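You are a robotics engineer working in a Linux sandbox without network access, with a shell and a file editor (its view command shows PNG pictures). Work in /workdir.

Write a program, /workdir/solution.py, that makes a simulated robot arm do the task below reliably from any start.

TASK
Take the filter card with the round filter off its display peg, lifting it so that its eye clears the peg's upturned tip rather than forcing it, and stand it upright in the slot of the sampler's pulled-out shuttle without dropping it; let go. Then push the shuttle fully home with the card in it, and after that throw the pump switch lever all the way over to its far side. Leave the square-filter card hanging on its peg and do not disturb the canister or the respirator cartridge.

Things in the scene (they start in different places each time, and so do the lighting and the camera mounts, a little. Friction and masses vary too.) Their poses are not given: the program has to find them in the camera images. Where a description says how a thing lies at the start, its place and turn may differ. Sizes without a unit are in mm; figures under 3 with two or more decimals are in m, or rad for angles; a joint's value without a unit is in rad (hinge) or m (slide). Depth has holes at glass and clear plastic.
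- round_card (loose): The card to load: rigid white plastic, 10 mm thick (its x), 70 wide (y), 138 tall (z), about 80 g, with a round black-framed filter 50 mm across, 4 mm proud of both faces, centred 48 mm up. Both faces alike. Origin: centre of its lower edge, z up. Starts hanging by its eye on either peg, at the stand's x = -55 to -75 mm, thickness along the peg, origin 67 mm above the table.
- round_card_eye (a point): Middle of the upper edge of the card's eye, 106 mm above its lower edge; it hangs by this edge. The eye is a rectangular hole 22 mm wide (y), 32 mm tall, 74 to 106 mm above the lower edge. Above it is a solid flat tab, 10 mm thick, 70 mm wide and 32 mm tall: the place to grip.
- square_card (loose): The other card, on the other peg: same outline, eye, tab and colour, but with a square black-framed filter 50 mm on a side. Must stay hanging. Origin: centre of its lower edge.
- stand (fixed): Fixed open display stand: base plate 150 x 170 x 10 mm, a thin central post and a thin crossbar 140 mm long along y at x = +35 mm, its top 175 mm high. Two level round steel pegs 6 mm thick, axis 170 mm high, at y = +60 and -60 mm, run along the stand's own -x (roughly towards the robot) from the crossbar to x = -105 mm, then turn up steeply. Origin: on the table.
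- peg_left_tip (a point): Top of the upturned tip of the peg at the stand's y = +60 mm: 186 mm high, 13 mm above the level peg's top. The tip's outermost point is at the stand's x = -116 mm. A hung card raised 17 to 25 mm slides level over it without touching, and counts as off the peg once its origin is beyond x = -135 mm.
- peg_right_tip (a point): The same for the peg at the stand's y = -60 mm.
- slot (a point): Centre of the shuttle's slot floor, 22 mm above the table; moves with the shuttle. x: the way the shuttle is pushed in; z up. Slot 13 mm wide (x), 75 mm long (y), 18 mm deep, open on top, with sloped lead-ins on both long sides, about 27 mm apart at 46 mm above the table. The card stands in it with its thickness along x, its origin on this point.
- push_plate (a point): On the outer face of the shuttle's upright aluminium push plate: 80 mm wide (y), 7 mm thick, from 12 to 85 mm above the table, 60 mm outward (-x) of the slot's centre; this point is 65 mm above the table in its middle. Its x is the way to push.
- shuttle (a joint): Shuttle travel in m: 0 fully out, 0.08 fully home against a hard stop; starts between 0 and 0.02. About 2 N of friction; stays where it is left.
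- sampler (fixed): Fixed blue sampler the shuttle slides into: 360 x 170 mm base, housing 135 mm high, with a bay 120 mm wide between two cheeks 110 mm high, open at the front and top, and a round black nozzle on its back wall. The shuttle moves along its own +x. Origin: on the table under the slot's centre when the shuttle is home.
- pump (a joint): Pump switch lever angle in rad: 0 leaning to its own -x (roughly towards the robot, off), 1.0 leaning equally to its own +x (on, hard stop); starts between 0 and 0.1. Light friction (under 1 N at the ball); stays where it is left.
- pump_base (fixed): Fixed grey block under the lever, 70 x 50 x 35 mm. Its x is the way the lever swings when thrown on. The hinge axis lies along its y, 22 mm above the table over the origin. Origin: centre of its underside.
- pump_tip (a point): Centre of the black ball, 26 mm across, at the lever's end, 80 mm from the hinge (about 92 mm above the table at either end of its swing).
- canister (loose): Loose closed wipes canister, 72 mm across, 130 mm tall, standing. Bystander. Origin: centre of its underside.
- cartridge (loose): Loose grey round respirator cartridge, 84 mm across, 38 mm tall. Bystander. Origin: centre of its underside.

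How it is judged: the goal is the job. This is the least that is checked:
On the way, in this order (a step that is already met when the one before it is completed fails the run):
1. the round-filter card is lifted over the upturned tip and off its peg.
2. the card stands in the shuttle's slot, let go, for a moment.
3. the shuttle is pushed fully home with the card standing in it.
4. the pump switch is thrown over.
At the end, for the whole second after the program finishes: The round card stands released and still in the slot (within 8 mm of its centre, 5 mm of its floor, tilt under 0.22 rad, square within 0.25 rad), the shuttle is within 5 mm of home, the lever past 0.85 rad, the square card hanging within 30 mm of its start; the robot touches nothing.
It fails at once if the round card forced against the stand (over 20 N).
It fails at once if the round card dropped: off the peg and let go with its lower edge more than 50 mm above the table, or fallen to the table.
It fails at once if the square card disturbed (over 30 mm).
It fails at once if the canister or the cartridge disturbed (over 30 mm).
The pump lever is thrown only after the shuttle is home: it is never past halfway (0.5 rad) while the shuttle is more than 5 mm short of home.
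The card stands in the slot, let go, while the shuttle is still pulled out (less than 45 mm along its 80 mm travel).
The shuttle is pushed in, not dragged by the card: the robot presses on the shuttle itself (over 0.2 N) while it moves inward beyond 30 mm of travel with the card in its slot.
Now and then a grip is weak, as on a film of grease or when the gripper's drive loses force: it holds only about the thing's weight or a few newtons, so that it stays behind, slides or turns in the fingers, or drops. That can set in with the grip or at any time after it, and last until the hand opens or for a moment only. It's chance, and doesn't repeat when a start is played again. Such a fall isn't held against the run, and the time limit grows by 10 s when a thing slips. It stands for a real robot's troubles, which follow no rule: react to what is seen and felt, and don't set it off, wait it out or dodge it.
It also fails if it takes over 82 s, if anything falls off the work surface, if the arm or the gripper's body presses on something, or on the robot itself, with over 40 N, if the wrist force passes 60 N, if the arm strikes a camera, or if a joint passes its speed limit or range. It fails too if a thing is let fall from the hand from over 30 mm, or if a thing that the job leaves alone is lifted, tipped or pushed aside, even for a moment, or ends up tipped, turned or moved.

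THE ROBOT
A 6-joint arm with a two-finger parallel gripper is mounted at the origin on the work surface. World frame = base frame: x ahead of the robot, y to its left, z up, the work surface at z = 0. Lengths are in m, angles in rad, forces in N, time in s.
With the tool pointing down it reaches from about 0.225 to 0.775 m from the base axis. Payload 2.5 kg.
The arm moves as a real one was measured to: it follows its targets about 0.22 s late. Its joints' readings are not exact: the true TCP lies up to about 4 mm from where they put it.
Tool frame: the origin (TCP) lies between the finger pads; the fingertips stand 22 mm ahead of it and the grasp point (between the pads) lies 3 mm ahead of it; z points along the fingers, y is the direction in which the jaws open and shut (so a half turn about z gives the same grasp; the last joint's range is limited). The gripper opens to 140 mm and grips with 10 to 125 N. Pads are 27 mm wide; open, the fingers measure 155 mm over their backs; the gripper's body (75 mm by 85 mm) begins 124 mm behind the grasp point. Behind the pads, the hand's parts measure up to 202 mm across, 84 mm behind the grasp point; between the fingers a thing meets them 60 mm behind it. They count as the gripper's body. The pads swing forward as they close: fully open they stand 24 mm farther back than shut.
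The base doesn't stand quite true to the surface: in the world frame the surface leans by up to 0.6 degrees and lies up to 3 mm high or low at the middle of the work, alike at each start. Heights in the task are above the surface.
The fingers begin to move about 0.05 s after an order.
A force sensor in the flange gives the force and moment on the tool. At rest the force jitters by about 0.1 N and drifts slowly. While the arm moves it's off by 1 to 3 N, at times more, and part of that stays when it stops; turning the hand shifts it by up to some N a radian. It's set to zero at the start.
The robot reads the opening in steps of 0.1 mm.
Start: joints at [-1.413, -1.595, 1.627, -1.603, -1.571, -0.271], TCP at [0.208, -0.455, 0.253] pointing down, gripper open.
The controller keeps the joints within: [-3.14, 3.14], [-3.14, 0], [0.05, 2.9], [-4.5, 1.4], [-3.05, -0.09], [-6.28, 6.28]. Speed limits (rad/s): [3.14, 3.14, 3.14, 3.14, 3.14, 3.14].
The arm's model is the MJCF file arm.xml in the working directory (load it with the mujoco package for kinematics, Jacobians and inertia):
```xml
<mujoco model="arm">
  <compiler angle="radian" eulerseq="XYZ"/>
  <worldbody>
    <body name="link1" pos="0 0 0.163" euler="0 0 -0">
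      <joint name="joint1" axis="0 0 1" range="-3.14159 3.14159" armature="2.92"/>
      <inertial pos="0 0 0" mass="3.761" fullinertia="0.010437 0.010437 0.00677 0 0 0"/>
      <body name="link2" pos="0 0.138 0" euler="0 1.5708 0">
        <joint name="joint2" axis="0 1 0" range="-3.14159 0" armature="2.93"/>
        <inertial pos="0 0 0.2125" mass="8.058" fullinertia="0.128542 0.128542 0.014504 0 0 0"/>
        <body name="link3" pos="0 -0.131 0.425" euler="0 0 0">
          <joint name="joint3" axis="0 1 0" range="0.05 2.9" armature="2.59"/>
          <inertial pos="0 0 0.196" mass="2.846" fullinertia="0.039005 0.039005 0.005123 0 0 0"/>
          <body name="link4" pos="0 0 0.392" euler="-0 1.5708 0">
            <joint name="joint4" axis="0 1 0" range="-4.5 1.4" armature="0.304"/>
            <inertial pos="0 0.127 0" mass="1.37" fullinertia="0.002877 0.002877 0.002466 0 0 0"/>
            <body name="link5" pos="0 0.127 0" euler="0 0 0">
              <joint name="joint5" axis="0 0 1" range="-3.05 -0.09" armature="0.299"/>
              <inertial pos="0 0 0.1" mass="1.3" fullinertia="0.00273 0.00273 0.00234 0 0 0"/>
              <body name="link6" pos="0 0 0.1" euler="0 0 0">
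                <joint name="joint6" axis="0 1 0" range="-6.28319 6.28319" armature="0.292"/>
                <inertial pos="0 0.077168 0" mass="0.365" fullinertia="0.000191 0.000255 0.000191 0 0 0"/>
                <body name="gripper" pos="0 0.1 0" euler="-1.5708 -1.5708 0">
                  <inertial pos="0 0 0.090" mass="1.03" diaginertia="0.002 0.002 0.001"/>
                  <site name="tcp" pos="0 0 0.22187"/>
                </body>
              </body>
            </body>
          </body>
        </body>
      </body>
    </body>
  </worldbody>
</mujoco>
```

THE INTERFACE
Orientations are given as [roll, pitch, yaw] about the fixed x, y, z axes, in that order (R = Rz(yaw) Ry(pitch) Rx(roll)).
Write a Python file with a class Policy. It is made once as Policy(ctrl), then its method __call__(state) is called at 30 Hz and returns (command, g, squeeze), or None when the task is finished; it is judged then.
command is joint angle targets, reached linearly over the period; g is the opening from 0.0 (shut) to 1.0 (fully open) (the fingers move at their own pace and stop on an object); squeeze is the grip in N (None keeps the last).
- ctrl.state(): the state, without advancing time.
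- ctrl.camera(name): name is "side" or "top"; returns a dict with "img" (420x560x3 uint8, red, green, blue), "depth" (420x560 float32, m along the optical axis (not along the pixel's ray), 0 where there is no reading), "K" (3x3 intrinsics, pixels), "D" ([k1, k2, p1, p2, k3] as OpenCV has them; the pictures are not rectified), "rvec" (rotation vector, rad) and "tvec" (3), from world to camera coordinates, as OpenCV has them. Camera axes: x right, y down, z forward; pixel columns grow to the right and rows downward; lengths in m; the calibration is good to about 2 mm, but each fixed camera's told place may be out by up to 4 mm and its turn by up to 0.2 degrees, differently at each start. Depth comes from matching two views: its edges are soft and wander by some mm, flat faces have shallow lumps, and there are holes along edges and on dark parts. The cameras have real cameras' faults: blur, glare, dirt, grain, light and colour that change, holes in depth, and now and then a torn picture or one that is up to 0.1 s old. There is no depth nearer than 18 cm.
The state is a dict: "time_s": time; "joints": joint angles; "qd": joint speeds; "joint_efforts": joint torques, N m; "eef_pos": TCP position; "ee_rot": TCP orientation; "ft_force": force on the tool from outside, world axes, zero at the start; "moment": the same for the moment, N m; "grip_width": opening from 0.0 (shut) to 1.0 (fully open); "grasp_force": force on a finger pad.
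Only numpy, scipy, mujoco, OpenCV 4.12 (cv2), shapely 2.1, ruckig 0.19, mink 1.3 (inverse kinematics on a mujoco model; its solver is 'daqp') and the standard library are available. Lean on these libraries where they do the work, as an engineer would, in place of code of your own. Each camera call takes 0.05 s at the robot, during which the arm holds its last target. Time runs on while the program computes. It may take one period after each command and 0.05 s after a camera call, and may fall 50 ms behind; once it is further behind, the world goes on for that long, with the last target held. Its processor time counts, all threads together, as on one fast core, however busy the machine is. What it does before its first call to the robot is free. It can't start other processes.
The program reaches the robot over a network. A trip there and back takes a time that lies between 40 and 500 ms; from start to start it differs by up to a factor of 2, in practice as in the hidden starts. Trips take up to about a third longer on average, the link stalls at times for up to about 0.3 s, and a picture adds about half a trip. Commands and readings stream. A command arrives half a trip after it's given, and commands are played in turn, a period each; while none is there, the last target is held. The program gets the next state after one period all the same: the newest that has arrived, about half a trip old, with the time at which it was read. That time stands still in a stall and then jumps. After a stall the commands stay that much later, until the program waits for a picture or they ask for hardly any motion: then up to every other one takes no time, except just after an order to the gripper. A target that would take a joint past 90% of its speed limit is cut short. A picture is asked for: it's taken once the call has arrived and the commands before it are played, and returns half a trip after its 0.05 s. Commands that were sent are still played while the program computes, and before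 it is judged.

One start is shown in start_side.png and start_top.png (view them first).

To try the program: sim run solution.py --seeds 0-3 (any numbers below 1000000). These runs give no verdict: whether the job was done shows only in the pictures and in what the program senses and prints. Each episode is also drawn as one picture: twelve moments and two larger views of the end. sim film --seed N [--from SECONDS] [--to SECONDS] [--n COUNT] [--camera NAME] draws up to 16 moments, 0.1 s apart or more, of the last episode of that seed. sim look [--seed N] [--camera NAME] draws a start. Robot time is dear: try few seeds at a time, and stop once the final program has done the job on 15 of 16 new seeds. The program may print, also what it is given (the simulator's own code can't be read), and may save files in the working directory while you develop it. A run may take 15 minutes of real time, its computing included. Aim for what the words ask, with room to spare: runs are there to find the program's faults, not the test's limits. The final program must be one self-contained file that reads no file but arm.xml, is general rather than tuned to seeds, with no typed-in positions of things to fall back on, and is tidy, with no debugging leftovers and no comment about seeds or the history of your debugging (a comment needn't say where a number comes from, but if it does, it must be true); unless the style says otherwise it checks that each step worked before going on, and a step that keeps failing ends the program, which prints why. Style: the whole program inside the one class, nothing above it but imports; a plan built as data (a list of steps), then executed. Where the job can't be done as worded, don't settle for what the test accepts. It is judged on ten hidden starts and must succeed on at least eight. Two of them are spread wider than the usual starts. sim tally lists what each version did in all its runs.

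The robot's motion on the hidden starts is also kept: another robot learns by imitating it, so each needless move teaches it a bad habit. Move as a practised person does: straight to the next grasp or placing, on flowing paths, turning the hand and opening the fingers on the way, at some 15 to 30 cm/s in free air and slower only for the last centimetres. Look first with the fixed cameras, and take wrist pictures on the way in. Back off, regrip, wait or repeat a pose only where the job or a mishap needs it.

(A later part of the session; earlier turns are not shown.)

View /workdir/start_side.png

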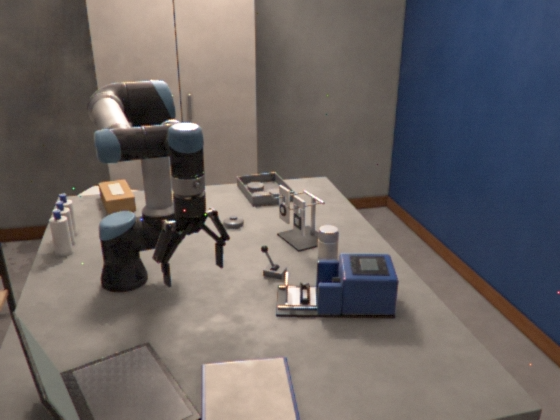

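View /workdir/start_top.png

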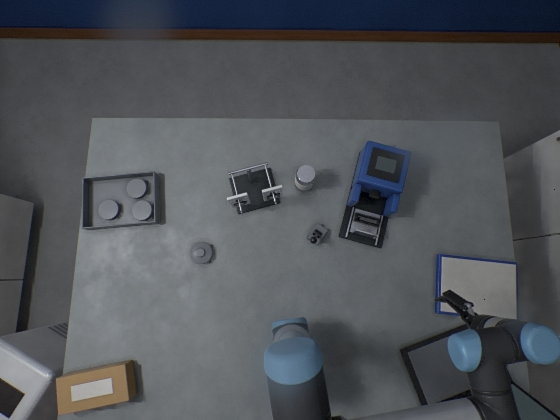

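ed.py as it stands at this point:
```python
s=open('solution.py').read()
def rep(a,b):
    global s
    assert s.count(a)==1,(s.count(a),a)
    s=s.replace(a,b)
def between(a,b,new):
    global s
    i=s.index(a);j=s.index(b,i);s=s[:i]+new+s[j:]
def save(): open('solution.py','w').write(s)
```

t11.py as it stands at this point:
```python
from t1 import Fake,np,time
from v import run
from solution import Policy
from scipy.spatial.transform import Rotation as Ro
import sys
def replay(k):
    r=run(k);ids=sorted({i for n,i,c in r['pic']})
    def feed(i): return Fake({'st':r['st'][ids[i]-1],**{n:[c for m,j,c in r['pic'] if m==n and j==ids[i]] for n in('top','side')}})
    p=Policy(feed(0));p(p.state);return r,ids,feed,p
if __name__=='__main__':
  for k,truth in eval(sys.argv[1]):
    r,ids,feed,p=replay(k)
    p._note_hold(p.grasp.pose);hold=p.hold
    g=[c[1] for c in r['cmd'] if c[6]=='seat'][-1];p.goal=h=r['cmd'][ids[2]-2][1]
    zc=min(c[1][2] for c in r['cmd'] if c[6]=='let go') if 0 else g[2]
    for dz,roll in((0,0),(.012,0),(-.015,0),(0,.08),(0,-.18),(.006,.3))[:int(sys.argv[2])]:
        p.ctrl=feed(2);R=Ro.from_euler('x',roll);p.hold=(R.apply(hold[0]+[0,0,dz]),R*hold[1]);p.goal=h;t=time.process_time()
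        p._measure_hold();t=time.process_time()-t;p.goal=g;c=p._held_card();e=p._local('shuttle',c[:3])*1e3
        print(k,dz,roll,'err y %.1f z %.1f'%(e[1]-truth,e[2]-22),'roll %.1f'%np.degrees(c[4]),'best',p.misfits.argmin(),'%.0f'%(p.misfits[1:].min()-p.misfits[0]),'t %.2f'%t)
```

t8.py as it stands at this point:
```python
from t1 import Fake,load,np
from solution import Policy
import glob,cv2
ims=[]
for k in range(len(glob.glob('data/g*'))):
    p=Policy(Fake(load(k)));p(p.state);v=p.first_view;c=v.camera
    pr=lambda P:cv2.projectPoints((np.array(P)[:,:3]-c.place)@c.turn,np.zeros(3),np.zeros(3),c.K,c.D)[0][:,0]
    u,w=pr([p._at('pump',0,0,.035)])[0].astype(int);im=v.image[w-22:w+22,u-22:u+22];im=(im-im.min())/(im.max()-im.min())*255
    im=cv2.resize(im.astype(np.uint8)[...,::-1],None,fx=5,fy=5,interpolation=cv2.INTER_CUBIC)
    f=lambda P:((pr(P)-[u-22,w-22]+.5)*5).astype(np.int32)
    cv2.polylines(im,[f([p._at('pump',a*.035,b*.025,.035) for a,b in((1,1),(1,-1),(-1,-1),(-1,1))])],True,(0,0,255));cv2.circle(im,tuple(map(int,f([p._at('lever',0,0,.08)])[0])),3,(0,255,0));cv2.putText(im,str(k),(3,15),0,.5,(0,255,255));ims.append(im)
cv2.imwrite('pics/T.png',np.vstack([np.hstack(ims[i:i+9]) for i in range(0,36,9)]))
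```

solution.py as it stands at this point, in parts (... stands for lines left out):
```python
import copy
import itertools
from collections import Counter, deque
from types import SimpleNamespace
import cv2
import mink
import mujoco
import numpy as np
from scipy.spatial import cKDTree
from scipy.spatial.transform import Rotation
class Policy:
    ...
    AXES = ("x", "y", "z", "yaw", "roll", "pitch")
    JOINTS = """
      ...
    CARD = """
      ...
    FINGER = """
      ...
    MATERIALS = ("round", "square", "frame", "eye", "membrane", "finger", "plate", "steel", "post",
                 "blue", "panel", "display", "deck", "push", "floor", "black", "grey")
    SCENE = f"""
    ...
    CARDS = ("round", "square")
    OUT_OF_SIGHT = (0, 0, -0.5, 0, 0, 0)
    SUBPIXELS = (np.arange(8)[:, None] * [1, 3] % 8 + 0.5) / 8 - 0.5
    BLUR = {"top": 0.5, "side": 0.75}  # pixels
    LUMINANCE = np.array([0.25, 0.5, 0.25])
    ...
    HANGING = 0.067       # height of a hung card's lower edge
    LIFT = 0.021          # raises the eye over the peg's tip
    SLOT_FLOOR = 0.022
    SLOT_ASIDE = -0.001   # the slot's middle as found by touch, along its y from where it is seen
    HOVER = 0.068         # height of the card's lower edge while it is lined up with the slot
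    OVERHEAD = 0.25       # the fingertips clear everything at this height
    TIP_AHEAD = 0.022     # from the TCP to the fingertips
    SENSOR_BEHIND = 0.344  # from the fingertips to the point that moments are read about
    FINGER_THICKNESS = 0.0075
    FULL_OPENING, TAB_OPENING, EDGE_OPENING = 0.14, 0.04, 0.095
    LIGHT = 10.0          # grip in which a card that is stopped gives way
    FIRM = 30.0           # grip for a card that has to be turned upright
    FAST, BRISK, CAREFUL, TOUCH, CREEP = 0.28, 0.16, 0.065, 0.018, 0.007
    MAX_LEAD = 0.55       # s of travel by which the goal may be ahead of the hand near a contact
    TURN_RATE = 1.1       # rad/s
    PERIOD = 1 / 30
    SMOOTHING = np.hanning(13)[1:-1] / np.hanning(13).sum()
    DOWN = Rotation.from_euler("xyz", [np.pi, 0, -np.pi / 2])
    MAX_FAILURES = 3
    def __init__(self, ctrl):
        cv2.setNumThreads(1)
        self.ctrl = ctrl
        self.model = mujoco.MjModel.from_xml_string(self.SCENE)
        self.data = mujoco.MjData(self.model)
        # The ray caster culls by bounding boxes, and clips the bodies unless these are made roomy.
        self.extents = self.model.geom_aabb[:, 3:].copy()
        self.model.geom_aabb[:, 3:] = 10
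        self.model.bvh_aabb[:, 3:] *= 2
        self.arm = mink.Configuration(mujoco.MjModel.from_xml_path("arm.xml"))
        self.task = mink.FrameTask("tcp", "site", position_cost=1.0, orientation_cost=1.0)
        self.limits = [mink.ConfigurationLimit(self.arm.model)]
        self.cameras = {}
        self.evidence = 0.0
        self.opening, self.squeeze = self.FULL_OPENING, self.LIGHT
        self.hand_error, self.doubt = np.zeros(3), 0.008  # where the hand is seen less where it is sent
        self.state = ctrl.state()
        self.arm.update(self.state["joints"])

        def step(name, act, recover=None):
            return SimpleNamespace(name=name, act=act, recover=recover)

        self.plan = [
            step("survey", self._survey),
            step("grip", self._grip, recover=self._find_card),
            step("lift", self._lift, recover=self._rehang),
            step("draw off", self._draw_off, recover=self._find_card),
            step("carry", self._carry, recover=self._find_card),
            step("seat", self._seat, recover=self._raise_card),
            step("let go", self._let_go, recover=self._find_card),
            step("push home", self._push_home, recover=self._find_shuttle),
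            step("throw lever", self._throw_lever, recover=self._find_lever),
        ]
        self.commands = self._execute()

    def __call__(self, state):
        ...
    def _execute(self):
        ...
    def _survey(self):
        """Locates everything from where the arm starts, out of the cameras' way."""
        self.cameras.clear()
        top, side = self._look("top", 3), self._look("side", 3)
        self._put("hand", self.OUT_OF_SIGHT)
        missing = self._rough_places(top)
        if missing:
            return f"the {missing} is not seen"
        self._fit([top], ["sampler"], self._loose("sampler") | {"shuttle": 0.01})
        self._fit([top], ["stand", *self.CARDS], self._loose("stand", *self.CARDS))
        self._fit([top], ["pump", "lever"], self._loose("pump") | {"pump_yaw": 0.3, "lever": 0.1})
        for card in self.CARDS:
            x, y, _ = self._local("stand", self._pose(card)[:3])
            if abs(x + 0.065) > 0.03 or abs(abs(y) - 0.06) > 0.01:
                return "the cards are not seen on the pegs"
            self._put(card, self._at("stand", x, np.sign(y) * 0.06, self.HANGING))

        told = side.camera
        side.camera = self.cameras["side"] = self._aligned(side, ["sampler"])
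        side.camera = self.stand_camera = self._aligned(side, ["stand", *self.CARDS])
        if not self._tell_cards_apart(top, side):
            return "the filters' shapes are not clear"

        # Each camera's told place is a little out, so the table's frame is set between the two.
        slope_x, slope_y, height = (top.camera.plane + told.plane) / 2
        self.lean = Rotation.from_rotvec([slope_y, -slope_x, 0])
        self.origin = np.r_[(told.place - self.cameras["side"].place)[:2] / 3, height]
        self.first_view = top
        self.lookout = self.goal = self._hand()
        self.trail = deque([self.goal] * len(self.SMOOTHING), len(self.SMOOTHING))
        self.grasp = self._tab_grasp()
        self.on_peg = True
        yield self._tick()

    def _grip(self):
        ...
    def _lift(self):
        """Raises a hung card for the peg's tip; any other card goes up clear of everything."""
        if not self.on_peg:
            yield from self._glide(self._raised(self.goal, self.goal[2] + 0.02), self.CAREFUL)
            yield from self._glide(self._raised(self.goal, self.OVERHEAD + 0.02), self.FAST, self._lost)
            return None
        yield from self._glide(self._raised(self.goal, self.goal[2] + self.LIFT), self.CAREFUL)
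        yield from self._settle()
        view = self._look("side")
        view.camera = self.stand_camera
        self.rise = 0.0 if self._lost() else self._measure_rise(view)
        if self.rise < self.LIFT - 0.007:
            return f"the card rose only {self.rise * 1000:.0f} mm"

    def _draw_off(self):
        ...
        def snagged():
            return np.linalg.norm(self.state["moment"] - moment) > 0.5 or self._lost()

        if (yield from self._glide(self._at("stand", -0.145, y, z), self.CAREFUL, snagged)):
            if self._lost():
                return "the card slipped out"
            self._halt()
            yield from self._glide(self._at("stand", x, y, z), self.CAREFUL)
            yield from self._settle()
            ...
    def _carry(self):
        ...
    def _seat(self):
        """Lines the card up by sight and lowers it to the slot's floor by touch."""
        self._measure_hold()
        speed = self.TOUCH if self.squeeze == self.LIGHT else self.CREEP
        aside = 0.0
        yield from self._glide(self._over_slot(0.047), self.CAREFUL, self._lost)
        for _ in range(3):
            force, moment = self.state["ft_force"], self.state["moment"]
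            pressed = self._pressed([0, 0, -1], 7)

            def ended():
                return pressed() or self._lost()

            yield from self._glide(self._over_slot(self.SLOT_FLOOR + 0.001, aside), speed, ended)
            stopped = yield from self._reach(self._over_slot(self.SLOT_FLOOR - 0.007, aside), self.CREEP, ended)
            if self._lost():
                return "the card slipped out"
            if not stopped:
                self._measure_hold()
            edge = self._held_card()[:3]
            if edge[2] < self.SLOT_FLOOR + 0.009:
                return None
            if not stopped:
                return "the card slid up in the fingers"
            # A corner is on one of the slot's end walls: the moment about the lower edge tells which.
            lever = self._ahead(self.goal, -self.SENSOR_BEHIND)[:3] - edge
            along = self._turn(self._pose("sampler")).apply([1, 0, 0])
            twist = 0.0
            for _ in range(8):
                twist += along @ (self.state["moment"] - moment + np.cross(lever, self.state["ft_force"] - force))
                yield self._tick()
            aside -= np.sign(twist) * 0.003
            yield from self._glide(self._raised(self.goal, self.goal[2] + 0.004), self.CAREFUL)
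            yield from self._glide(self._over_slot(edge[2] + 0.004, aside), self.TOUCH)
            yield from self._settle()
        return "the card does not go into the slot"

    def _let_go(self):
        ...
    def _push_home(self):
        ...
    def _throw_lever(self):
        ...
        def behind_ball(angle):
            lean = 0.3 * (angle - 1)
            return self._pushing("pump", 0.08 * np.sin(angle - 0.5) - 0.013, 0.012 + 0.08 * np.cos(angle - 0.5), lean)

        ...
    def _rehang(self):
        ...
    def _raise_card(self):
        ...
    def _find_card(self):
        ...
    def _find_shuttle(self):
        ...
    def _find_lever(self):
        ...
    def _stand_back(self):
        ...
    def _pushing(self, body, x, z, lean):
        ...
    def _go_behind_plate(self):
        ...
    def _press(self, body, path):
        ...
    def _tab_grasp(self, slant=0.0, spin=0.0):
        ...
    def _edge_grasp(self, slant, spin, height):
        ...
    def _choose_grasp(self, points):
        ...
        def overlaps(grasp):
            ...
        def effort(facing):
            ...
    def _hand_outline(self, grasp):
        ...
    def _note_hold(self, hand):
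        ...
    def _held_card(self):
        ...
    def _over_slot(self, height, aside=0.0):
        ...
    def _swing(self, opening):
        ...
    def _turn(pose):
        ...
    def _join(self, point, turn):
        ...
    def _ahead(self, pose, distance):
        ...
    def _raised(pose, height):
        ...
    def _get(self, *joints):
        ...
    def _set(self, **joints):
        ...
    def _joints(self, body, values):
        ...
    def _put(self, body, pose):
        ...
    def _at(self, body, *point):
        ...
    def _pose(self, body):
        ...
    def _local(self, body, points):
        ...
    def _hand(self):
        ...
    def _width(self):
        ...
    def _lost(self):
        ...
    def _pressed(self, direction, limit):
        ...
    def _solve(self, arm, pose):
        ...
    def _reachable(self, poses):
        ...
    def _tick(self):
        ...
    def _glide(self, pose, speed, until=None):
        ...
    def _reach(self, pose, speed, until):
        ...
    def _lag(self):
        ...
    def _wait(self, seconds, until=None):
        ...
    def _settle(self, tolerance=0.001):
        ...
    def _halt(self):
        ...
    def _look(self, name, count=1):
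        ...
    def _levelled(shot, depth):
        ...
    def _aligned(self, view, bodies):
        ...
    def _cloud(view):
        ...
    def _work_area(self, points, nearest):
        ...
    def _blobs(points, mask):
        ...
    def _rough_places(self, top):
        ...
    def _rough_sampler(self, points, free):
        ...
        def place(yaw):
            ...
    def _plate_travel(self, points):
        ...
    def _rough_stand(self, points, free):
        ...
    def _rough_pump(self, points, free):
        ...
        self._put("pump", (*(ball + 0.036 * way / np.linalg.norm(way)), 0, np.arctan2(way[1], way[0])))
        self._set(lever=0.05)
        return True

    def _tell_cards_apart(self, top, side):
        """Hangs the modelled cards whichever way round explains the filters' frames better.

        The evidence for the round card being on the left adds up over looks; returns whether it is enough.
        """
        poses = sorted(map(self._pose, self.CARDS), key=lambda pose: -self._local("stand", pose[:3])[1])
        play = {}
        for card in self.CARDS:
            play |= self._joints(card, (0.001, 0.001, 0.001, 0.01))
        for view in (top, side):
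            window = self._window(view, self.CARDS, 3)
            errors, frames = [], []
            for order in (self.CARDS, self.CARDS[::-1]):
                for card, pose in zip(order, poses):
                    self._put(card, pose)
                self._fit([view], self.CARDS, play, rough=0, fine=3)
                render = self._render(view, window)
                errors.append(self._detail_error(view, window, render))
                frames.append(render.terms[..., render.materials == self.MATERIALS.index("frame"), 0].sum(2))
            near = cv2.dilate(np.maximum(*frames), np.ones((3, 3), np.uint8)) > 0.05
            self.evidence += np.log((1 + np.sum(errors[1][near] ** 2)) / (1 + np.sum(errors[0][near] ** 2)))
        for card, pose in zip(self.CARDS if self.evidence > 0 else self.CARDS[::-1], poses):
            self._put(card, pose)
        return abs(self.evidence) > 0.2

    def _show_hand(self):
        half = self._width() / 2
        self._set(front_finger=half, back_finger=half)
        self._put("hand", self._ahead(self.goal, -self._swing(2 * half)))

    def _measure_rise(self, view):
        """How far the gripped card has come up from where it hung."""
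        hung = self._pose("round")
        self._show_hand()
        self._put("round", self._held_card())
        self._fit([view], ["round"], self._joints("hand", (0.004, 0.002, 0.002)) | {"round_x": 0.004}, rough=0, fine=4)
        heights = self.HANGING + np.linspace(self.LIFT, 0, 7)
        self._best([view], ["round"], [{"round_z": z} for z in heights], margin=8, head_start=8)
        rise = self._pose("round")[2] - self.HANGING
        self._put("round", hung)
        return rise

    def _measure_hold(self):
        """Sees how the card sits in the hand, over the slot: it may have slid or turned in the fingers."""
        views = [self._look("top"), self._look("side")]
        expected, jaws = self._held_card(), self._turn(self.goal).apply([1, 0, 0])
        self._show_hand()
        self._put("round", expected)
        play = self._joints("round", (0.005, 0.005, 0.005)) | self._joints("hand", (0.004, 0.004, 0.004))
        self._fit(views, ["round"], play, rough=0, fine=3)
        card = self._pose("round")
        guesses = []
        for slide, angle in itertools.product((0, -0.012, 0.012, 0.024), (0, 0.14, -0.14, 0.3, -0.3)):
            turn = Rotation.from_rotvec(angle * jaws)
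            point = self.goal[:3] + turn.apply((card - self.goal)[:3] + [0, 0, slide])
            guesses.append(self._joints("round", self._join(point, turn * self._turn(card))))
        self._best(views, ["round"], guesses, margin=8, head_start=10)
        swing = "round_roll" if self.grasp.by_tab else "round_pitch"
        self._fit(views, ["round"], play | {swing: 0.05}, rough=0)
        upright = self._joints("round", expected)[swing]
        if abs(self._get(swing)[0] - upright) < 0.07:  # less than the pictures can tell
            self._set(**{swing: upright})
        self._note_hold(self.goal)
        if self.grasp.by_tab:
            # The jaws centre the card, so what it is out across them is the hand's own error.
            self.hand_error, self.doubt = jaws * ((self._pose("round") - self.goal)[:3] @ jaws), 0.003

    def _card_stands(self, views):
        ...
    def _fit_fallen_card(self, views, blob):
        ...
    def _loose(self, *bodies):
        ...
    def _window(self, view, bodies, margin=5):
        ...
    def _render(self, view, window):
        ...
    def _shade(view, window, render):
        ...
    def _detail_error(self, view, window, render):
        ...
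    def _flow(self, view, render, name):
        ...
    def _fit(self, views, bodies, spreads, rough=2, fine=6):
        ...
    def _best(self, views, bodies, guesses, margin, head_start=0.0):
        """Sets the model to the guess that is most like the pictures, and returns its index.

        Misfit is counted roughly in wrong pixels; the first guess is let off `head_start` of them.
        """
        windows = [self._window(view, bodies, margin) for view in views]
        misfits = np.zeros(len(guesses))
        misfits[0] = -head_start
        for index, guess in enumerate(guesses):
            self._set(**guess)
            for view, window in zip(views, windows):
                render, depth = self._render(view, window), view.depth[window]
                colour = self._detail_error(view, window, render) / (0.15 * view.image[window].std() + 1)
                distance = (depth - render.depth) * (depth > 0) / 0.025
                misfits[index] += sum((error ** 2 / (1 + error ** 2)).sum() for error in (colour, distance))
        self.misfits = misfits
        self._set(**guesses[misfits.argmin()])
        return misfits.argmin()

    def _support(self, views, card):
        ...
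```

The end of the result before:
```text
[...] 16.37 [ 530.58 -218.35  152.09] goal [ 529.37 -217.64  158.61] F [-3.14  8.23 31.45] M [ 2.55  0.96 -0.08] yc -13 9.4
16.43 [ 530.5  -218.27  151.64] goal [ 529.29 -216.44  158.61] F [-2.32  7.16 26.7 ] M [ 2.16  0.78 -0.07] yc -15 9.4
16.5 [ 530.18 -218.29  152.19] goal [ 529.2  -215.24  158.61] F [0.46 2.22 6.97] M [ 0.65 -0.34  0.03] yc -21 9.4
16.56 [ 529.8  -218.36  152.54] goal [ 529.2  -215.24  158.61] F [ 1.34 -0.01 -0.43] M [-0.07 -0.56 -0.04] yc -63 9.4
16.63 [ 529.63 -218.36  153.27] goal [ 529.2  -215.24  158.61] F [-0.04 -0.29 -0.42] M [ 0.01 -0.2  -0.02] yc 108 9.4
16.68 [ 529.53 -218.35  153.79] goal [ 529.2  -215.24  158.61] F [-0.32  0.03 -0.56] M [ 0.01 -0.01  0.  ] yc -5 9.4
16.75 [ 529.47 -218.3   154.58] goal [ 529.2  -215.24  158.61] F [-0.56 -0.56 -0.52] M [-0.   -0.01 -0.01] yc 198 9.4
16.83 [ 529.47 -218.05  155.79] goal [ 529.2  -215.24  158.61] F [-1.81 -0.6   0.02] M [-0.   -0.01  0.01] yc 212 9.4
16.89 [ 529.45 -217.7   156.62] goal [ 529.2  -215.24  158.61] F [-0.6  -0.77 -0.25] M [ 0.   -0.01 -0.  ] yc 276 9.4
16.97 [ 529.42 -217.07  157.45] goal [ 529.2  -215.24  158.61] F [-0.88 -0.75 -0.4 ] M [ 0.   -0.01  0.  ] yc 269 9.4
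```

```bash
cd /workdir; python - <<'E'
from ed import *
rep('''            aside -= np.sign(twist) * 0.003
''','''            aside -= np.sign(twist) * 0.005  # allows for the card having turned towards the wall
''')
between("    def _show_hand","        heights = self.HANGING",'''    def _show_hold(self, views):
        """Models the hand with the card in it, as far across the jaws as the pictures have them."""
        hand, card = self._ahead(self.goal, -self._swing(self._width())), self._held_card()
        across = np.r_[self._turn(hand).apply([1, 0, 0]), 0, 0, 0]
        guesses = [self._joints("hand", hand + shift * across) | self._joints("round", card + shift * across)
                   for shift in (0, 0.003, -0.003, 0.006, -0.006)]
        self._set(front_finger=self._width() / 2, back_finger=self._width() / 2, **guesses[0])
        self._best(views, ["round"], guesses, margin=6)

    def _measure_rise(self, view):
        """How far the gripped card has come up from where it hung."""
        hung = self._pose("round")
        self._show_hold([view])
        self._fit([view], ["round"], self._joints("hand", (0.004, 0.002, 0.002)) | {"round_x": 0.004}, rough=0, fine=3)
''')
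rep('''        self._show_hand()
        self._put("round", expected)
''','''        self._show_hold(views)
''')
rep('self._best(views, ["round"], guesses, margin=8, head_start=10)','self._best(views, ["round"], guesses, margin=7, head_start=10)')
rep('''            yield from self._glide(self._at("stand", x, y, z), self.CAREFUL)
''','''            yield from self._glide(self._at("stand", x, y, z), self.CAREFUL, self._lost)
''')
rep('''            lean = 0.3 * (angle - 1)
            return self._pushing("pump", 0.08 * np.sin(angle - 0.5) - 0.013, 0.012 + 0.08 * np.cos(angle - 0.5), lean)''','''            x, z = 0.08 * np.sin(angle - 0.5), 0.022 + 0.08 * np.cos(angle - 0.5)
            return self._pushing("pump", x - 0.011, z - 0.01, 0.3 * (angle - 1))''')
save()
E
cat > t13.py <<'E'
from t11 import *
for k,truth in [(5,1.9),(6,.4),(3,3.6),(4,1.9),(7,3.4),(10,1.8),(8,.5),(9,1.7),(11,3.6),(12,2.7),(13,1.4),(14,4.2),(20,None),(22,None),(23,None),(24,None)]:
    r,ids,feed,p=replay(k);p._note_hold(p.grasp.pose)
    p.goal=r['cmd'][ids[1]-2][1];p.ctrl=feed(1);v=p._look('side');v.camera=p.stand_camera;rise=p._measure_rise(v);m=p.misfits
    p.goal=r['cmd'][ids[2]-2][1];a=p._held_card();p.ctrl=feed(2);t=time.process_time();p._measure_hold();t=time.process_time()-t
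    e=p._local('shuttle',p._held_card()[:3])*1e3-[0,0,68]
    print(k,'rise %.0f'%(rise*1e3),'%.0f'%(m[-1]-m[0]),'hold',e,'yerr',truth and round(e[1]+1-truth,1),'roll %.1f'%np.degrees(p._held_card()[4]),'best',p.misfits.argmin(),'t %.2f'%t)
E
OPENBLAS_NUM_THREADS=1 python t13.py
```

```text
5 rise 21 104 hold [ 1.67  0.55 -3.3 ] yerr -0.4 roll 0.0 best 0 t 0.49
6 rise 21 307 hold [-1.67 -2.04 -9.79] yerr -1.4 roll 0.0 best 0 t 0.50
3 rise 21 118 hold [3.66 2.69 0.53] yerr 0.1 roll 0.0 best 0 t 0.57
4 rise 21 139 hold [ 0.88  0.04 -4.34] yerr -0.9 roll 0.0 best 0 t 0.51
7 rise 21 141 hold [-3.93  1.67 -1.17] yerr -0.7 roll 0.0 best 0 t 0.52
10 rise 21 78 hold [-2.49  0.74  0.16] yerr -0.1 roll 0.0 best 0 t 0.45
8 rise 21 151 hold [-0.41 -0.02 -0.01] yerr 0.5 roll 0.0 best 0 t 0.44
9 rise 21 122 hold [-2.72  0.89 -0.26] yerr 0.2 roll 0.0 best 0 t 0.48
11 rise 21 227 hold [-0.86  1.7  -0.83] yerr -0.9 roll 0.0 best 0 t 0.45
12 rise 21 227 hold [-0.44  2.12 -2.98] yerr 0.4 roll 0.0 best 0 t 0.48
13 rise 21 159 hold [-2.24  1.23 -4.43] yerr 0.8 roll 0.0 best 0 t 0.47
14 rise 14 12 hold [-4.55  2.19 -0.3 ] yerr -1.0 roll 0.0 best 0 t 0.47
20 rise 21 84 hold [  0.85  -1.71 -16.75] yerr None roll 0.0 best 5 t 0.50
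22 rise 21 133 hold [-6.27  0.11 -0.89] yerr None roll 0.0 best 0 t 0.45
23 rise 21 63 hold [-2.    6.91 -0.99] yerr None roll 0.0 best 0 t 0.47
24 rise 21 75 hold [ 1.   -2.06  0.31] yerr None roll 0.0 best 0 t 0.46
```

```bash
cd /workdir; python - <<'E'
from t11 import *
import cv2
rows=[]
for k in (14,23):
    r,ids,feed,p=replay(k);p._note_hold(p.grasp.pose)
    p.goal=r['cmd'][ids[1]-2][1];p.ctrl=feed(1);v=p._look('side');v.camera=p.stand_camera;p._measure_rise(v);print(p.misfits-p.misfits.min(),(p._pose('hand')-p.goal)[:3]*1e3)
    c=p._held_card();c[0]+=(p._pose('hand')-p.goal)[0];p._put('round',c);w=p._window(v,['round'],10);R=p._render(v,w)
    f=lambda d:cv2.applyColorMap(np.clip((d-np.median(R.depth[R.cover>.5]))/.4*255+128,0,255).astype(np.uint8),cv2.COLORMAP_TURBO)
    L=[v.image[w][...,::-1],p._shade(v,w,R)[...,::-1],f(v.depth[w]),f(R.depth),np.dstack([R.shown*255]*3)]
    rows.append(np.hstack([cv2.resize(np.clip(a,0,255).astype(np.uint8),(330,620),interpolation=cv2.INTER_NEAREST) for a in L]))
cv2.imwrite('pics/T.png',np.vstack(rows))
E
```

View /workdir/pics/T.png

```text
[ 0.68  1.93  0.    3.21  7.26 11.   12.56] [-3.4   2.63  4.09]
[ 0.   13.09 24.11 36.83 47.98 55.54 63.43] [-0.78  1.22  3.02]
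```

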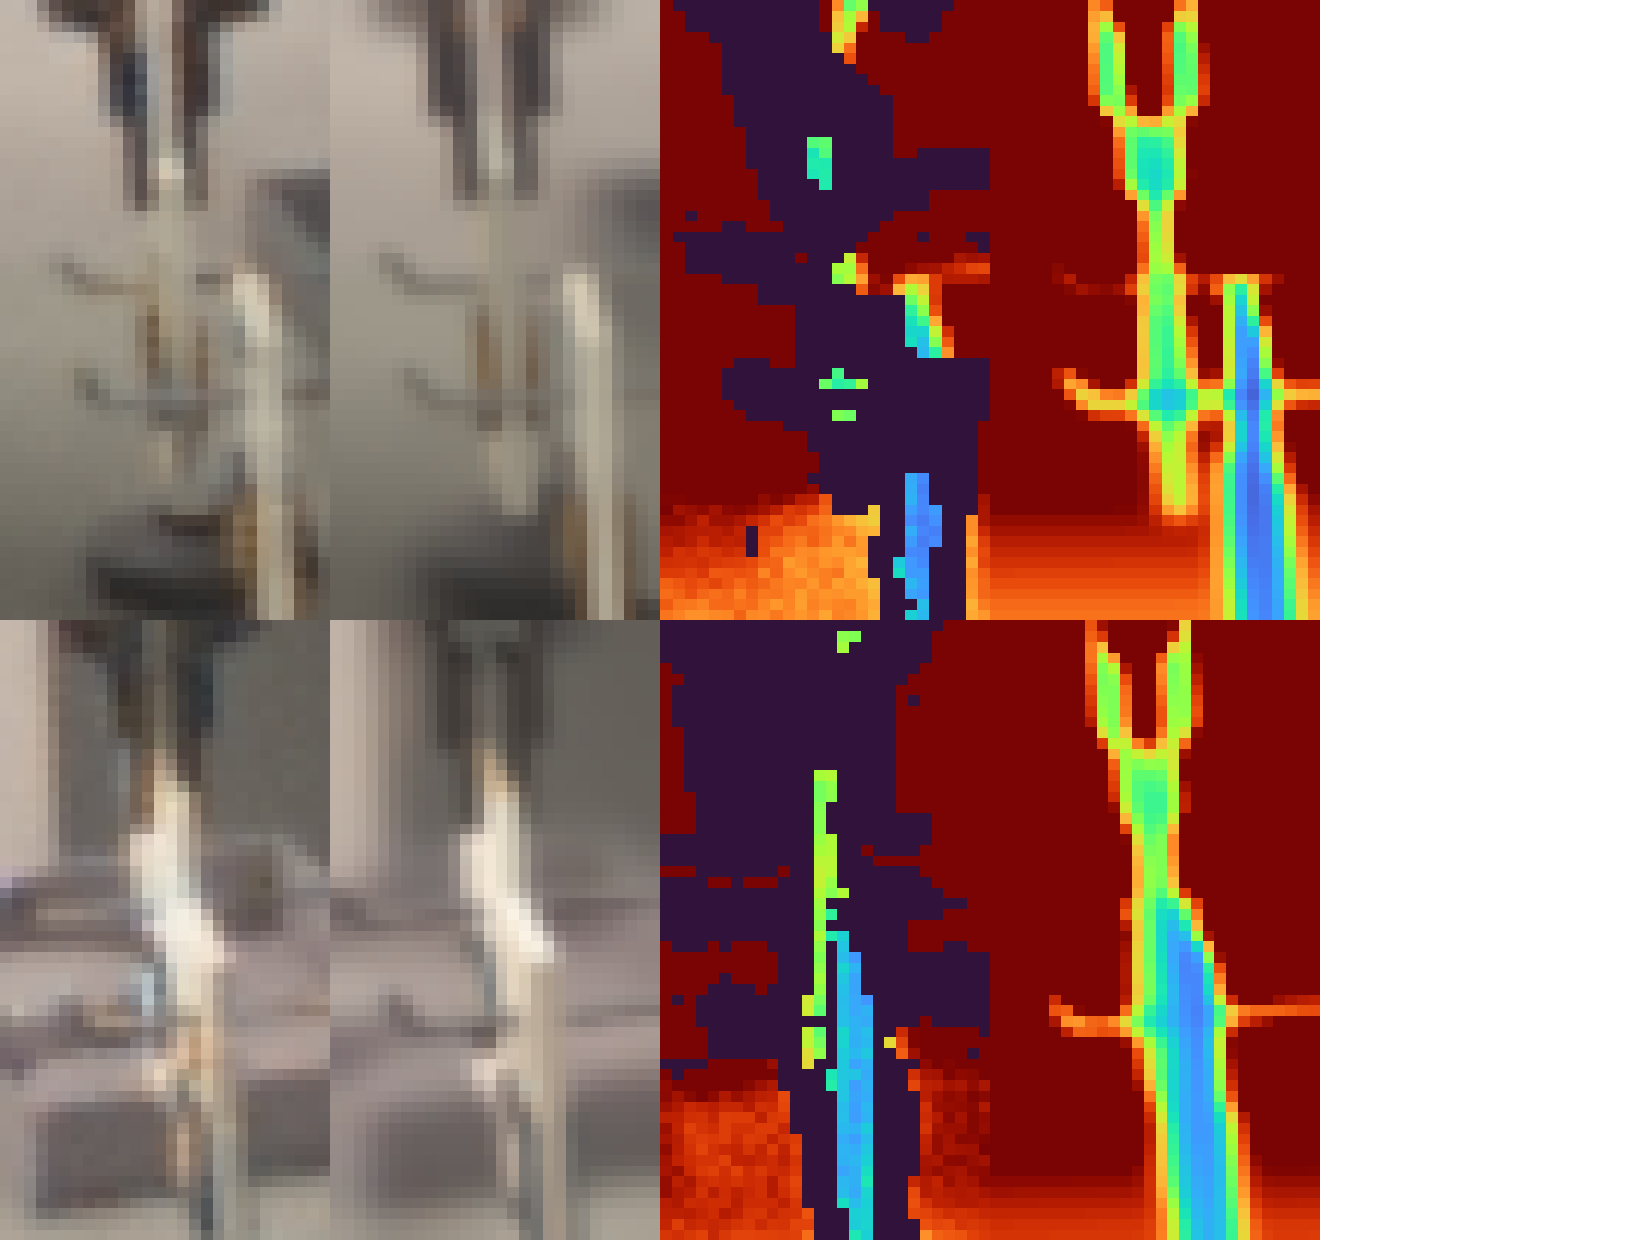

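```bash
cd /workdir; python - <<'E'
from ed import *
rep("margin=8, head_start=8)","margin=8, head_start=20)")
rep("        self.misfits = misfits\n","")
rep('''        self._set(**guesses[misfits.argmin()])
        return misfits.argmin()
''','''        self._set(**guesses[misfits.argmin()])
''')
rep("most like the pictures, and returns its index.","most like the pictures.")
rep("if self.rise < self.LIFT - 0.007:","if self.rise < 0.013:  # the height of the peg's tip")
between("        self.cameras = {}\n","        def step(",'''        self.state = ctrl.state()
        self.arm.update(self.state["joints"])
        self.opening, self.squeeze = self.FULL_OPENING, self.LIGHT

        self.cameras = {}
        self.stand_camera = None       # the side camera, aligned on the stand
        self.first_view = None         # the top view before anything was moved
        self.evidence = 0.0            # for the round card being the left one
        self.origin = self.lean = None  # the table's frame in the world
        self.lookout = None            # the hand's pose out of the cameras' way
        self.goal = self.trail = None  # where the hand is sent, and was sent lately
        self.grasp = self.hold = None  # how the card is to be taken, and its pose in the hand
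        self.on_peg = True             # whether the card is taken from its peg
        self.rise = 0.0                # how far the card came up with the hand
        self.hand_error = np.zeros(3)  # where the hand is seen, less where it is sent
        self.doubt = 0.008             # how much sooner than expected a push may meet its stop

''')
rep('''        self.on_peg = True
        yield self._tick()''','''        yield self._tick()''')
rep('''        The evidence for the round card being on the left adds up over looks; returns whether it is enough.''','''        The evidence adds up over repeated looks; returns whether it is enough.''')
save()
s=open('logger.txt').read().replace(" {s.misfits-s.misfits.min()}","").replace(", 'best', s.misfits.argmin(), s.misfits[0]-s.misfits[1:].min()","").replace("hasattr(s, 'origin')","s.origin is not None");open('logger.txt','w').write(s)
s=open('inject.txt').read().replace(" s.misfits,","");open('inject.txt','w').write(s)
E
awk 'length>120{print FILENAME":"FNR": "length}' solution.py; wc -l solution.py; sed -n 108,460p solution.py
```

```text
solution.py:523: 121
solution.py:533: 124
solution.py:535: 125
solution.py:1030: 122
1065 solution.py

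    HANGING = 0.067       # height of a hung card's lower edge
    LIFT = 0.021          # raises the eye over the peg's tip
    SLOT_FLOOR = 0.022
    SLOT_ASIDE = -0.001   # the slot's middle as found by touch, along its y from where it is seen
    HOVER = 0.068         # height of the card's lower edge while it is lined up with the slot
    OVERHEAD = 0.25       # the fingertips clear everything at this height
    TIP_AHEAD = 0.022     # from the TCP to the fingertips
    SENSOR_BEHIND = 0.344  # from the fingertips to the point that moments are read about
    FINGER_THICKNESS = 0.0075
    FULL_OPENING, TAB_OPENING, EDGE_OPENING = 0.14, 0.04, 0.095
    LIGHT = 10.0          # grip in which a card that is stopped gives way
    FIRM = 30.0           # grip for a card that has to be turned upright
    FAST, BRISK, CAREFUL, TOUCH, CREEP = 0.28, 0.16, 0.065, 0.018, 0.007
    MAX_LEAD = 0.55       # s of travel by which the goal may be ahead of the hand near a contact
    TURN_RATE = 1.1       # rad/s
    PERIOD = 1 / 30
    SMOOTHING = np.hanning(13)[1:-1] / np.hanning(13).sum()
    DOWN = Rotation.from_euler("xyz", [np.pi, 0, -np.pi / 2])
    MAX_FAILURES = 3

    def __init__(self, ctrl):
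        cv2.setNumThreads(1)
        self.ctrl = ctrl
        self.model = mujoco.MjModel.from_xml_string(self.SCENE)
        self.data = mujoco.MjData(self.model)
        # The ray caster culls by bounding boxes, and clips the bodies unless these are made roomy.
        self.extents = self.model.geom_aabb[:, 3:].copy()
        self.model.geom_aabb[:, 3:] = 10
        self.model.bvh_aabb[:, 3:] *= 2
        self.arm = mink.Configuration(mujoco.MjModel.from_xml_path("arm.xml"))
        self.task = mink.FrameTask("tcp", "site", position_cost=1.0, orientation_cost=1.0)
        self.limits = [mink.ConfigurationLimit(self.arm.model)]
        self.state = ctrl.state()
        self.arm.update(self.state["joints"])
        self.opening, self.squeeze = self.FULL_OPENING, self.LIGHT

        self.cameras = {}
        self.stand_camera = None       # the side camera, aligned on the stand
        self.first_view = None         # the top view before anything was moved
        self.evidence = 0.0            # for the round card being the left one
        self.origin = self.lean = None  # the table's frame in the world
        self.lookout = None            # the hand's pose out of the cameras' way
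        self.goal = self.trail = None  # where the hand is sent, and was sent lately
        self.grasp = self.hold = None  # how the card is to be taken, and its pose in the hand
        self.on_peg = True             # whether the card is taken from its peg
        self.rise = 0.0                # how far the card came up with the hand
        self.hand_error = np.zeros(3)  # where the hand is seen, less where it is sent
        self.doubt = 0.008             # how much sooner than expected a push may meet its stop

        def step(name, act, recover=None):
            return SimpleNamespace(name=name, act=act, recover=recover)

        self.plan = [
            step("survey", self._survey),
            step("grip", self._grip, recover=self._find_card),
            step("lift", self._lift, recover=self._rehang),
            step("draw off", self._draw_off, recover=self._find_card),
            step("carry", self._carry, recover=self._find_card),
            step("seat", self._seat, recover=self._raise_card),
            step("let go", self._let_go, recover=self._find_card),
            step("push home", self._push_home, recover=self._find_shuttle),
            step("throw lever", self._throw_lever, recover=self._find_lever),
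        ]
        self.commands = self._execute()

    def __call__(self, state):
        self.state = state
        return next(self.commands, None)

    def _execute(self):
        """Runs the plan. A failed step's recovery names the step to go on with."""
        names = [step.name for step in self.plan]
        failures = Counter()
        index = 0
        while index < len(self.plan):
            step = self.plan[index]
            reason = yield from step.act()
            if reason is None:
                index += 1
                continue
            print(f"{self.state['time_s']:.1f} s: '{step.name}' failed: {reason}")
            failures[step.name] += 1
            if failures[step.name] > self.MAX_FAILURES:
                print(f"Stopping: '{step.name}' keeps failing.")
                return
            resume = (yield from step.recover()) if step.recover else step.name
            if resume is None:
                print("Stopping: the card cannot be found or reached.")
                return
            index = names.index(resume)
        print(f"{self.state['time_s']:.1f} s: card loaded, shuttle home, pump on.")

    # ---- The steps ----

    def _survey(self):
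        """Locates everything from where the arm starts, out of the cameras' way."""
        self.cameras.clear()
        top, side = self._look("top", 3), self._look("side", 3)
        self._put("hand", self.OUT_OF_SIGHT)
        missing = self._rough_places(top)
        if missing:
            return f"the {missing} is not seen"
        self._fit([top], ["sampler"], self._loose("sampler") | {"shuttle": 0.01})
        self._fit([top], ["stand", *self.CARDS], self._loose("stand", *self.CARDS))
        self._fit([top], ["pump", "lever"], self._loose("pump") | {"pump_yaw": 0.3, "lever": 0.1})
        for card in self.CARDS:
            x, y, _ = self._local("stand", self._pose(card)[:3])
            if abs(x + 0.065) > 0.03 or abs(abs(y) - 0.06) > 0.01:
                return "the cards are not seen on the pegs"
            self._put(card, self._at("stand", x, np.sign(y) * 0.06, self.HANGING))

        told = side.camera
        side.camera = self.cameras["side"] = self._aligned(side, ["sampler"])
        side.camera = self.stand_camera = self._aligned(side, ["stand", *self.CARDS])
        if not self._tell_cards_apart(top, side):
            return "the filters' shapes are not clear"

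        # Each camera's told place is a little out, so the table's frame is set between the two.
        slope_x, slope_y, height = (top.camera.plane + told.plane) / 2
        self.lean = Rotation.from_rotvec([slope_y, -slope_x, 0])
        self.origin = np.r_[(told.place - self.cameras["side"].place)[:2] / 3, height]
        self.first_view = top
        self.lookout = self.goal = self._hand()
        self.trail = deque([self.goal] * len(self.SMOOTHING), len(self.SMOOTHING))
        self.grasp = self._tab_grasp()
        yield self._tick()

    def _grip(self):
        grasp = self.grasp
        self.opening, self.squeeze = grasp.opening, grasp.squeeze
        near = self._ahead(grasp.pose, -0.04)
        if np.linalg.norm((self.goal - grasp.pose)[:3]) > 0.04:
            yield from self._glide(self._raised(near, self.OVERHEAD), self.FAST)
            yield from self._glide(near, self.BRISK)
        if grasp.feel_table:
            yield from self._glide(self._ahead(grasp.pose, -0.008), self.CAREFUL)
            yield from self._settle()
            if (yield from self._reach(self.goal - [0, 0, 0.024, 0, 0, 0], self.CREEP, self._pressed([0, 0, -1], 3))):
                swing = self._swing(grasp.opening) - self._swing(grasp.width)
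                self.goal = self._ahead(self.goal, -swing) + [0, 0, 0.001, 0, 0, 0]
        else:
            yield from self._glide(grasp.pose, 2 * self.CAREFUL)
        yield from self._settle(0.002)
        self.opening = 0.0
        yield from self._wait(1.2, lambda: self.state["grasp_force"] > 5)
        yield from self._wait(0.1)
        if abs(self._width() - grasp.width) > 0.004:
            return f"the fingers stopped {self._width() * 1000:.0f} mm apart"
        self._note_hold(self.goal)

    def _lift(self):
        """Raises a hung card for the peg's tip; any other card goes up clear of everything."""
        if not self.on_peg:
            yield from self._glide(self._raised(self.goal, self.goal[2] + 0.02), self.CAREFUL)
            yield from self._glide(self._raised(self.goal, self.OVERHEAD + 0.02), self.FAST, self._lost)
            return None
        yield from self._glide(self._raised(self.goal, self.goal[2] + self.LIFT), self.CAREFUL)
        yield from self._settle()
        view = self._look("side")
        view.camera = self.stand_camera
        self.rise = 0.0 if self._lost() else self._measure_rise(view)
        if self.rise < 0.013:  # the height of the peg's tip
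            return f"the card rose only {self.rise * 1000:.0f} mm"

    def _draw_off(self):
        if not self.on_peg:
            return None
        x, y, z = self._local("stand", self.goal[:3])
        moment = self.state["moment"]

        def snagged():
            return np.linalg.norm(self.state["moment"] - moment) > 0.5 or self._lost()

        if (yield from self._glide(self._at("stand", -0.145, y, z), self.CAREFUL, snagged)):
            if self._lost():
                return "the card slipped out"
            self._halt()
            yield from self._glide(self._at("stand", x, y, z), self.CAREFUL, self._lost)
            yield from self._settle()
            return "the card caught on the peg"
        yield from self._glide(self._at("stand", -0.16, y, z + 0.045), self.BRISK)
        # Round the other card and the pegs' tips on the way to the sampler's side.
        side = np.sign(self._local("stand", self._pose("sampler")[:3])[1])
        yield from self._glide(self._at("stand", -0.16, side * 0.13, z + 0.06), self.FAST, self._lost)

    def _carry(self):
        yield from self._glide(self._over_slot(0.14 if self.on_peg else 0.21), self.FAST, self._lost)
        if not (yield from self._glide(self._over_slot(self.HOVER), self.BRISK, self._lost)):
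            yield from self._settle()
        if self._lost():
            return "the card slipped out"

    def _seat(self):
        """Lines the card up by sight and lowers it to the slot's floor by touch."""
        self._measure_hold()
        speed = self.TOUCH if self.squeeze == self.LIGHT else self.CREEP
        aside = 0.0
        yield from self._glide(self._over_slot(0.047), self.CAREFUL, self._lost)
        for _ in range(3):
            force, moment = self.state["ft_force"], self.state["moment"]
            pressed = self._pressed([0, 0, -1], 7)

            def ended():
                return pressed() or self._lost()

            yield from self._glide(self._over_slot(self.SLOT_FLOOR + 0.001, aside), speed, ended)
            stopped = yield from self._reach(self._over_slot(self.SLOT_FLOOR - 0.007, aside), self.CREEP, ended)
            if self._lost():
                return "the card slipped out"
            if not stopped:
                self._measure_hold()
            edge = self._held_card()[:3]
            if edge[2] < self.SLOT_FLOOR + 0.009:
                return None
            if not stopped:
                return "the card slid up in the fingers"
            # A corner is on one of the slot's end walls: the moment about the lower edge tells which.
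            lever = self._ahead(self.goal, -self.SENSOR_BEHIND)[:3] - edge
            along = self._turn(self._pose("sampler")).apply([1, 0, 0])
            twist = 0.0
            for _ in range(8):
                twist += along @ (self.state["moment"] - moment + np.cross(lever, self.state["ft_force"] - force))
                yield self._tick()
            aside -= np.sign(twist) * 0.005  # allows for the card having turned towards the wall
            yield from self._glide(self._raised(self.goal, self.goal[2] + 0.004), self.CAREFUL)
            yield from self._glide(self._over_slot(edge[2] + 0.004, aside), self.TOUCH)
            yield from self._settle()
        return "the card does not go into the slot"

    def _let_go(self):
        """Releases the card, swings over to the push plate and sees from there that it stands."""
        self.opening = self.grasp.opening
        yield from self._wait(0.1)
        yield from self._glide(self._ahead(self.goal, -0.04), self.BRISK)
        if not self.on_peg:  # the hand may be aslant, and needs room to turn
            yield from self._glide(self._raised(self.goal, 0.21), self.BRISK)
        yield from self._go_behind_plate()
        views = [self._look("top"), self._look("side")]
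        self._put("hand", self.OUT_OF_SIGHT)
        if not self._card_stands(views):
            return "the card does not stand in the slot"

    def _push_home(self):
        yield from self._go_behind_plate()
        miss = yield from self._press("sampler", [self._pushing("sampler", -0.06, 0.065, -0.3)])
        if abs(miss) > 0.01:
            return "the shuttle's stop was not felt where it should be"
        self._set(shuttle=0.08)

    def _throw_lever(self):
        """Follows the ball along its arc, the hand leaning less as the ball comes over."""
        def behind_ball(angle):
            x, z = 0.08 * np.sin(angle - 0.5), 0.022 + 0.08 * np.cos(angle - 0.5)
            return self._pushing("pump", x - 0.011, z - 0.01, 0.3 * (angle - 1))

        start = self._pushing("pump", -0.066, 0.082, -0.3)
        if self.goal[2] < 0.1:
            yield from self._glide(self._ahead(self.goal, -0.065), self.BRISK)
        yield from self._glide(self._raised(start, max(self.goal[2], 0.145)), self.FAST)
        yield from self._glide(start, self.BRISK)
        miss = yield from self._press("pump", [behind_ball(angle) for angle in np.linspace(0, 1, 6)])
        yield from self._glide(self._pushing("pump", -0.01, 0.135, 0), self.BRISK)
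        yield from self._settle(0.005)
        if abs(miss) > 0.01:
            return "the lever's stop was not felt where it should be"

    # ---- Recoveries ----

    def _rehang(self):
        """Sets a card that stayed behind back down on its peg, to grip it afresh."""
        yield from self._glide(self._raised(self.goal, self.goal[2] - max(self.rise - 0.004, 0)), self.CAREFUL)
        yield from self._settle()
        self.opening = self.grasp.opening
        yield from self._wait(0.3)
        return "grip"

    def _raise_card(self):
        if self._lost():
            return (yield from self._find_card())
        yield from self._glide(self._over_slot(self.HOVER), self.CAREFUL)
        yield from self._settle()
        return "seat"

    def _find_card(self):
        """Finds the card wherever it has ended up, and picks a grasp for it."""
        top, side = yield from self._stand_back()
        self._fit([top], ["shuttle"], {"shuttle": 0.005})
        points, before = self._cloud(top), self._cloud(self.first_view)
        hung = self._local("stand", points)
        peg = -self._local("stand", self._pose("square")[:3])[1]
        tab = (abs(hung - [-0.04, peg, 0.203]) < [0.085, 0.03, 0.012]).all(2)
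        self.on_peg = tab.sum() > 15
        if self.on_peg:
            self._put("round", self._at("stand", np.median(hung[tab][:, 0]), peg, self.HANGING))
            self._fit([top], ["round"], {"round_x": 0.01, "round_y": 0.01})
            self.grasp = self._tab_grasp()
            return "grip"
        if self._card_stands([top, side]):
            return "push home"
        risen = (points[..., 2] - before[..., 2] > 0.006) & self._work_area(points, 0.15)
        solid = cv2.morphologyEx(risen.astype(np.uint8), cv2.MORPH_OPEN, np.ones((3, 3), np.uint8))
        blobs = self._blobs(points, solid > 0)
        if not blobs or len(blobs[0]) < 60:
            return None
        self._fit_fallen_card([top, side], blobs[0])
        return "grip" if self._choose_grasp(points) else None

    def _find_shuttle(self):
        top, _ = yield from self._stand_back()
        self._set(shuttle=self._plate_travel(self._cloud(top)))
        self._put("round", self._at("shuttle", 0, 0, self.SLOT_FLOOR))
        self._fit([top], ["shuttle", "round"], {"shuttle": 0.01} | self._loose("round"))
        return "throw lever" if self._get("shuttle")[0] > 0.078 else "push home"

    def _find_lever(self):
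        top, side = yield from self._stand_back()
        self._best([top, side], ["pump"], [{"lever": angle} for angle in np.linspace(0, 1, 11)], margin=15)
        self._fit([top], ["pump", "lever"], self._loose("pump") | {"lever": 0.1})
        return "throw lever"

    def _stand_back(self):
        """Takes the arm out of the cameras' way and returns what they see."""
        self.opening = max(self.opening, self.grasp.opening)
        if self.goal[2] < self.OVERHEAD:
            yield from self._glide(self._ahead(self.goal, -0.04), self.BRISK)
            yield from self._glide(self._raised(self.goal, max(self.goal[2], self.OVERHEAD)), self.FAST)
        yield from self._glide(self._raised(self.lookout, self.OVERHEAD), self.FAST)
        yield from self._settle(0.005)
        self._put("hand", self.OUT_OF_SIGHT)
        return self._look("top", 3), self._look("side", 2)

    # ---- Pushing ----

    def _pushing(self, body, x, z, lean):
        """The hand's pose with the back of its leading fingertip at (x, 0, z) of a body."""
        reach = self.TAB_OPENING / 2 + self.FINGER_THICKNESS
        pose = self._at(body, x - reach * np.cos(lean), 0, z + reach * np.sin(lean))
        return pose + np.r_[-self.hand_error, 0, 0, lean]

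    def _go_behind_plate(self):
        travel, = self._get("shuttle")
        plate = travel - 0.14
        start = self._pushing("sampler", plate - 0.016, 0.065, -0.3)
        if np.linalg.norm((self.goal - start)[:3]) < 0.02:
            return
        yield from self._glide(self._pushing("sampler", plate + 0.025, 0.175, -0.15), self.FAST)
        self.opening = self.TAB_OPENING
        yield from self._glide(self._pushing("sampler", plate - 0.018, 0.115, -0.3), self.FAST)
        yield from self._glide(start, self.BRISK)
        yield from self._settle(0.01)

    def _press(self, body, path):
```

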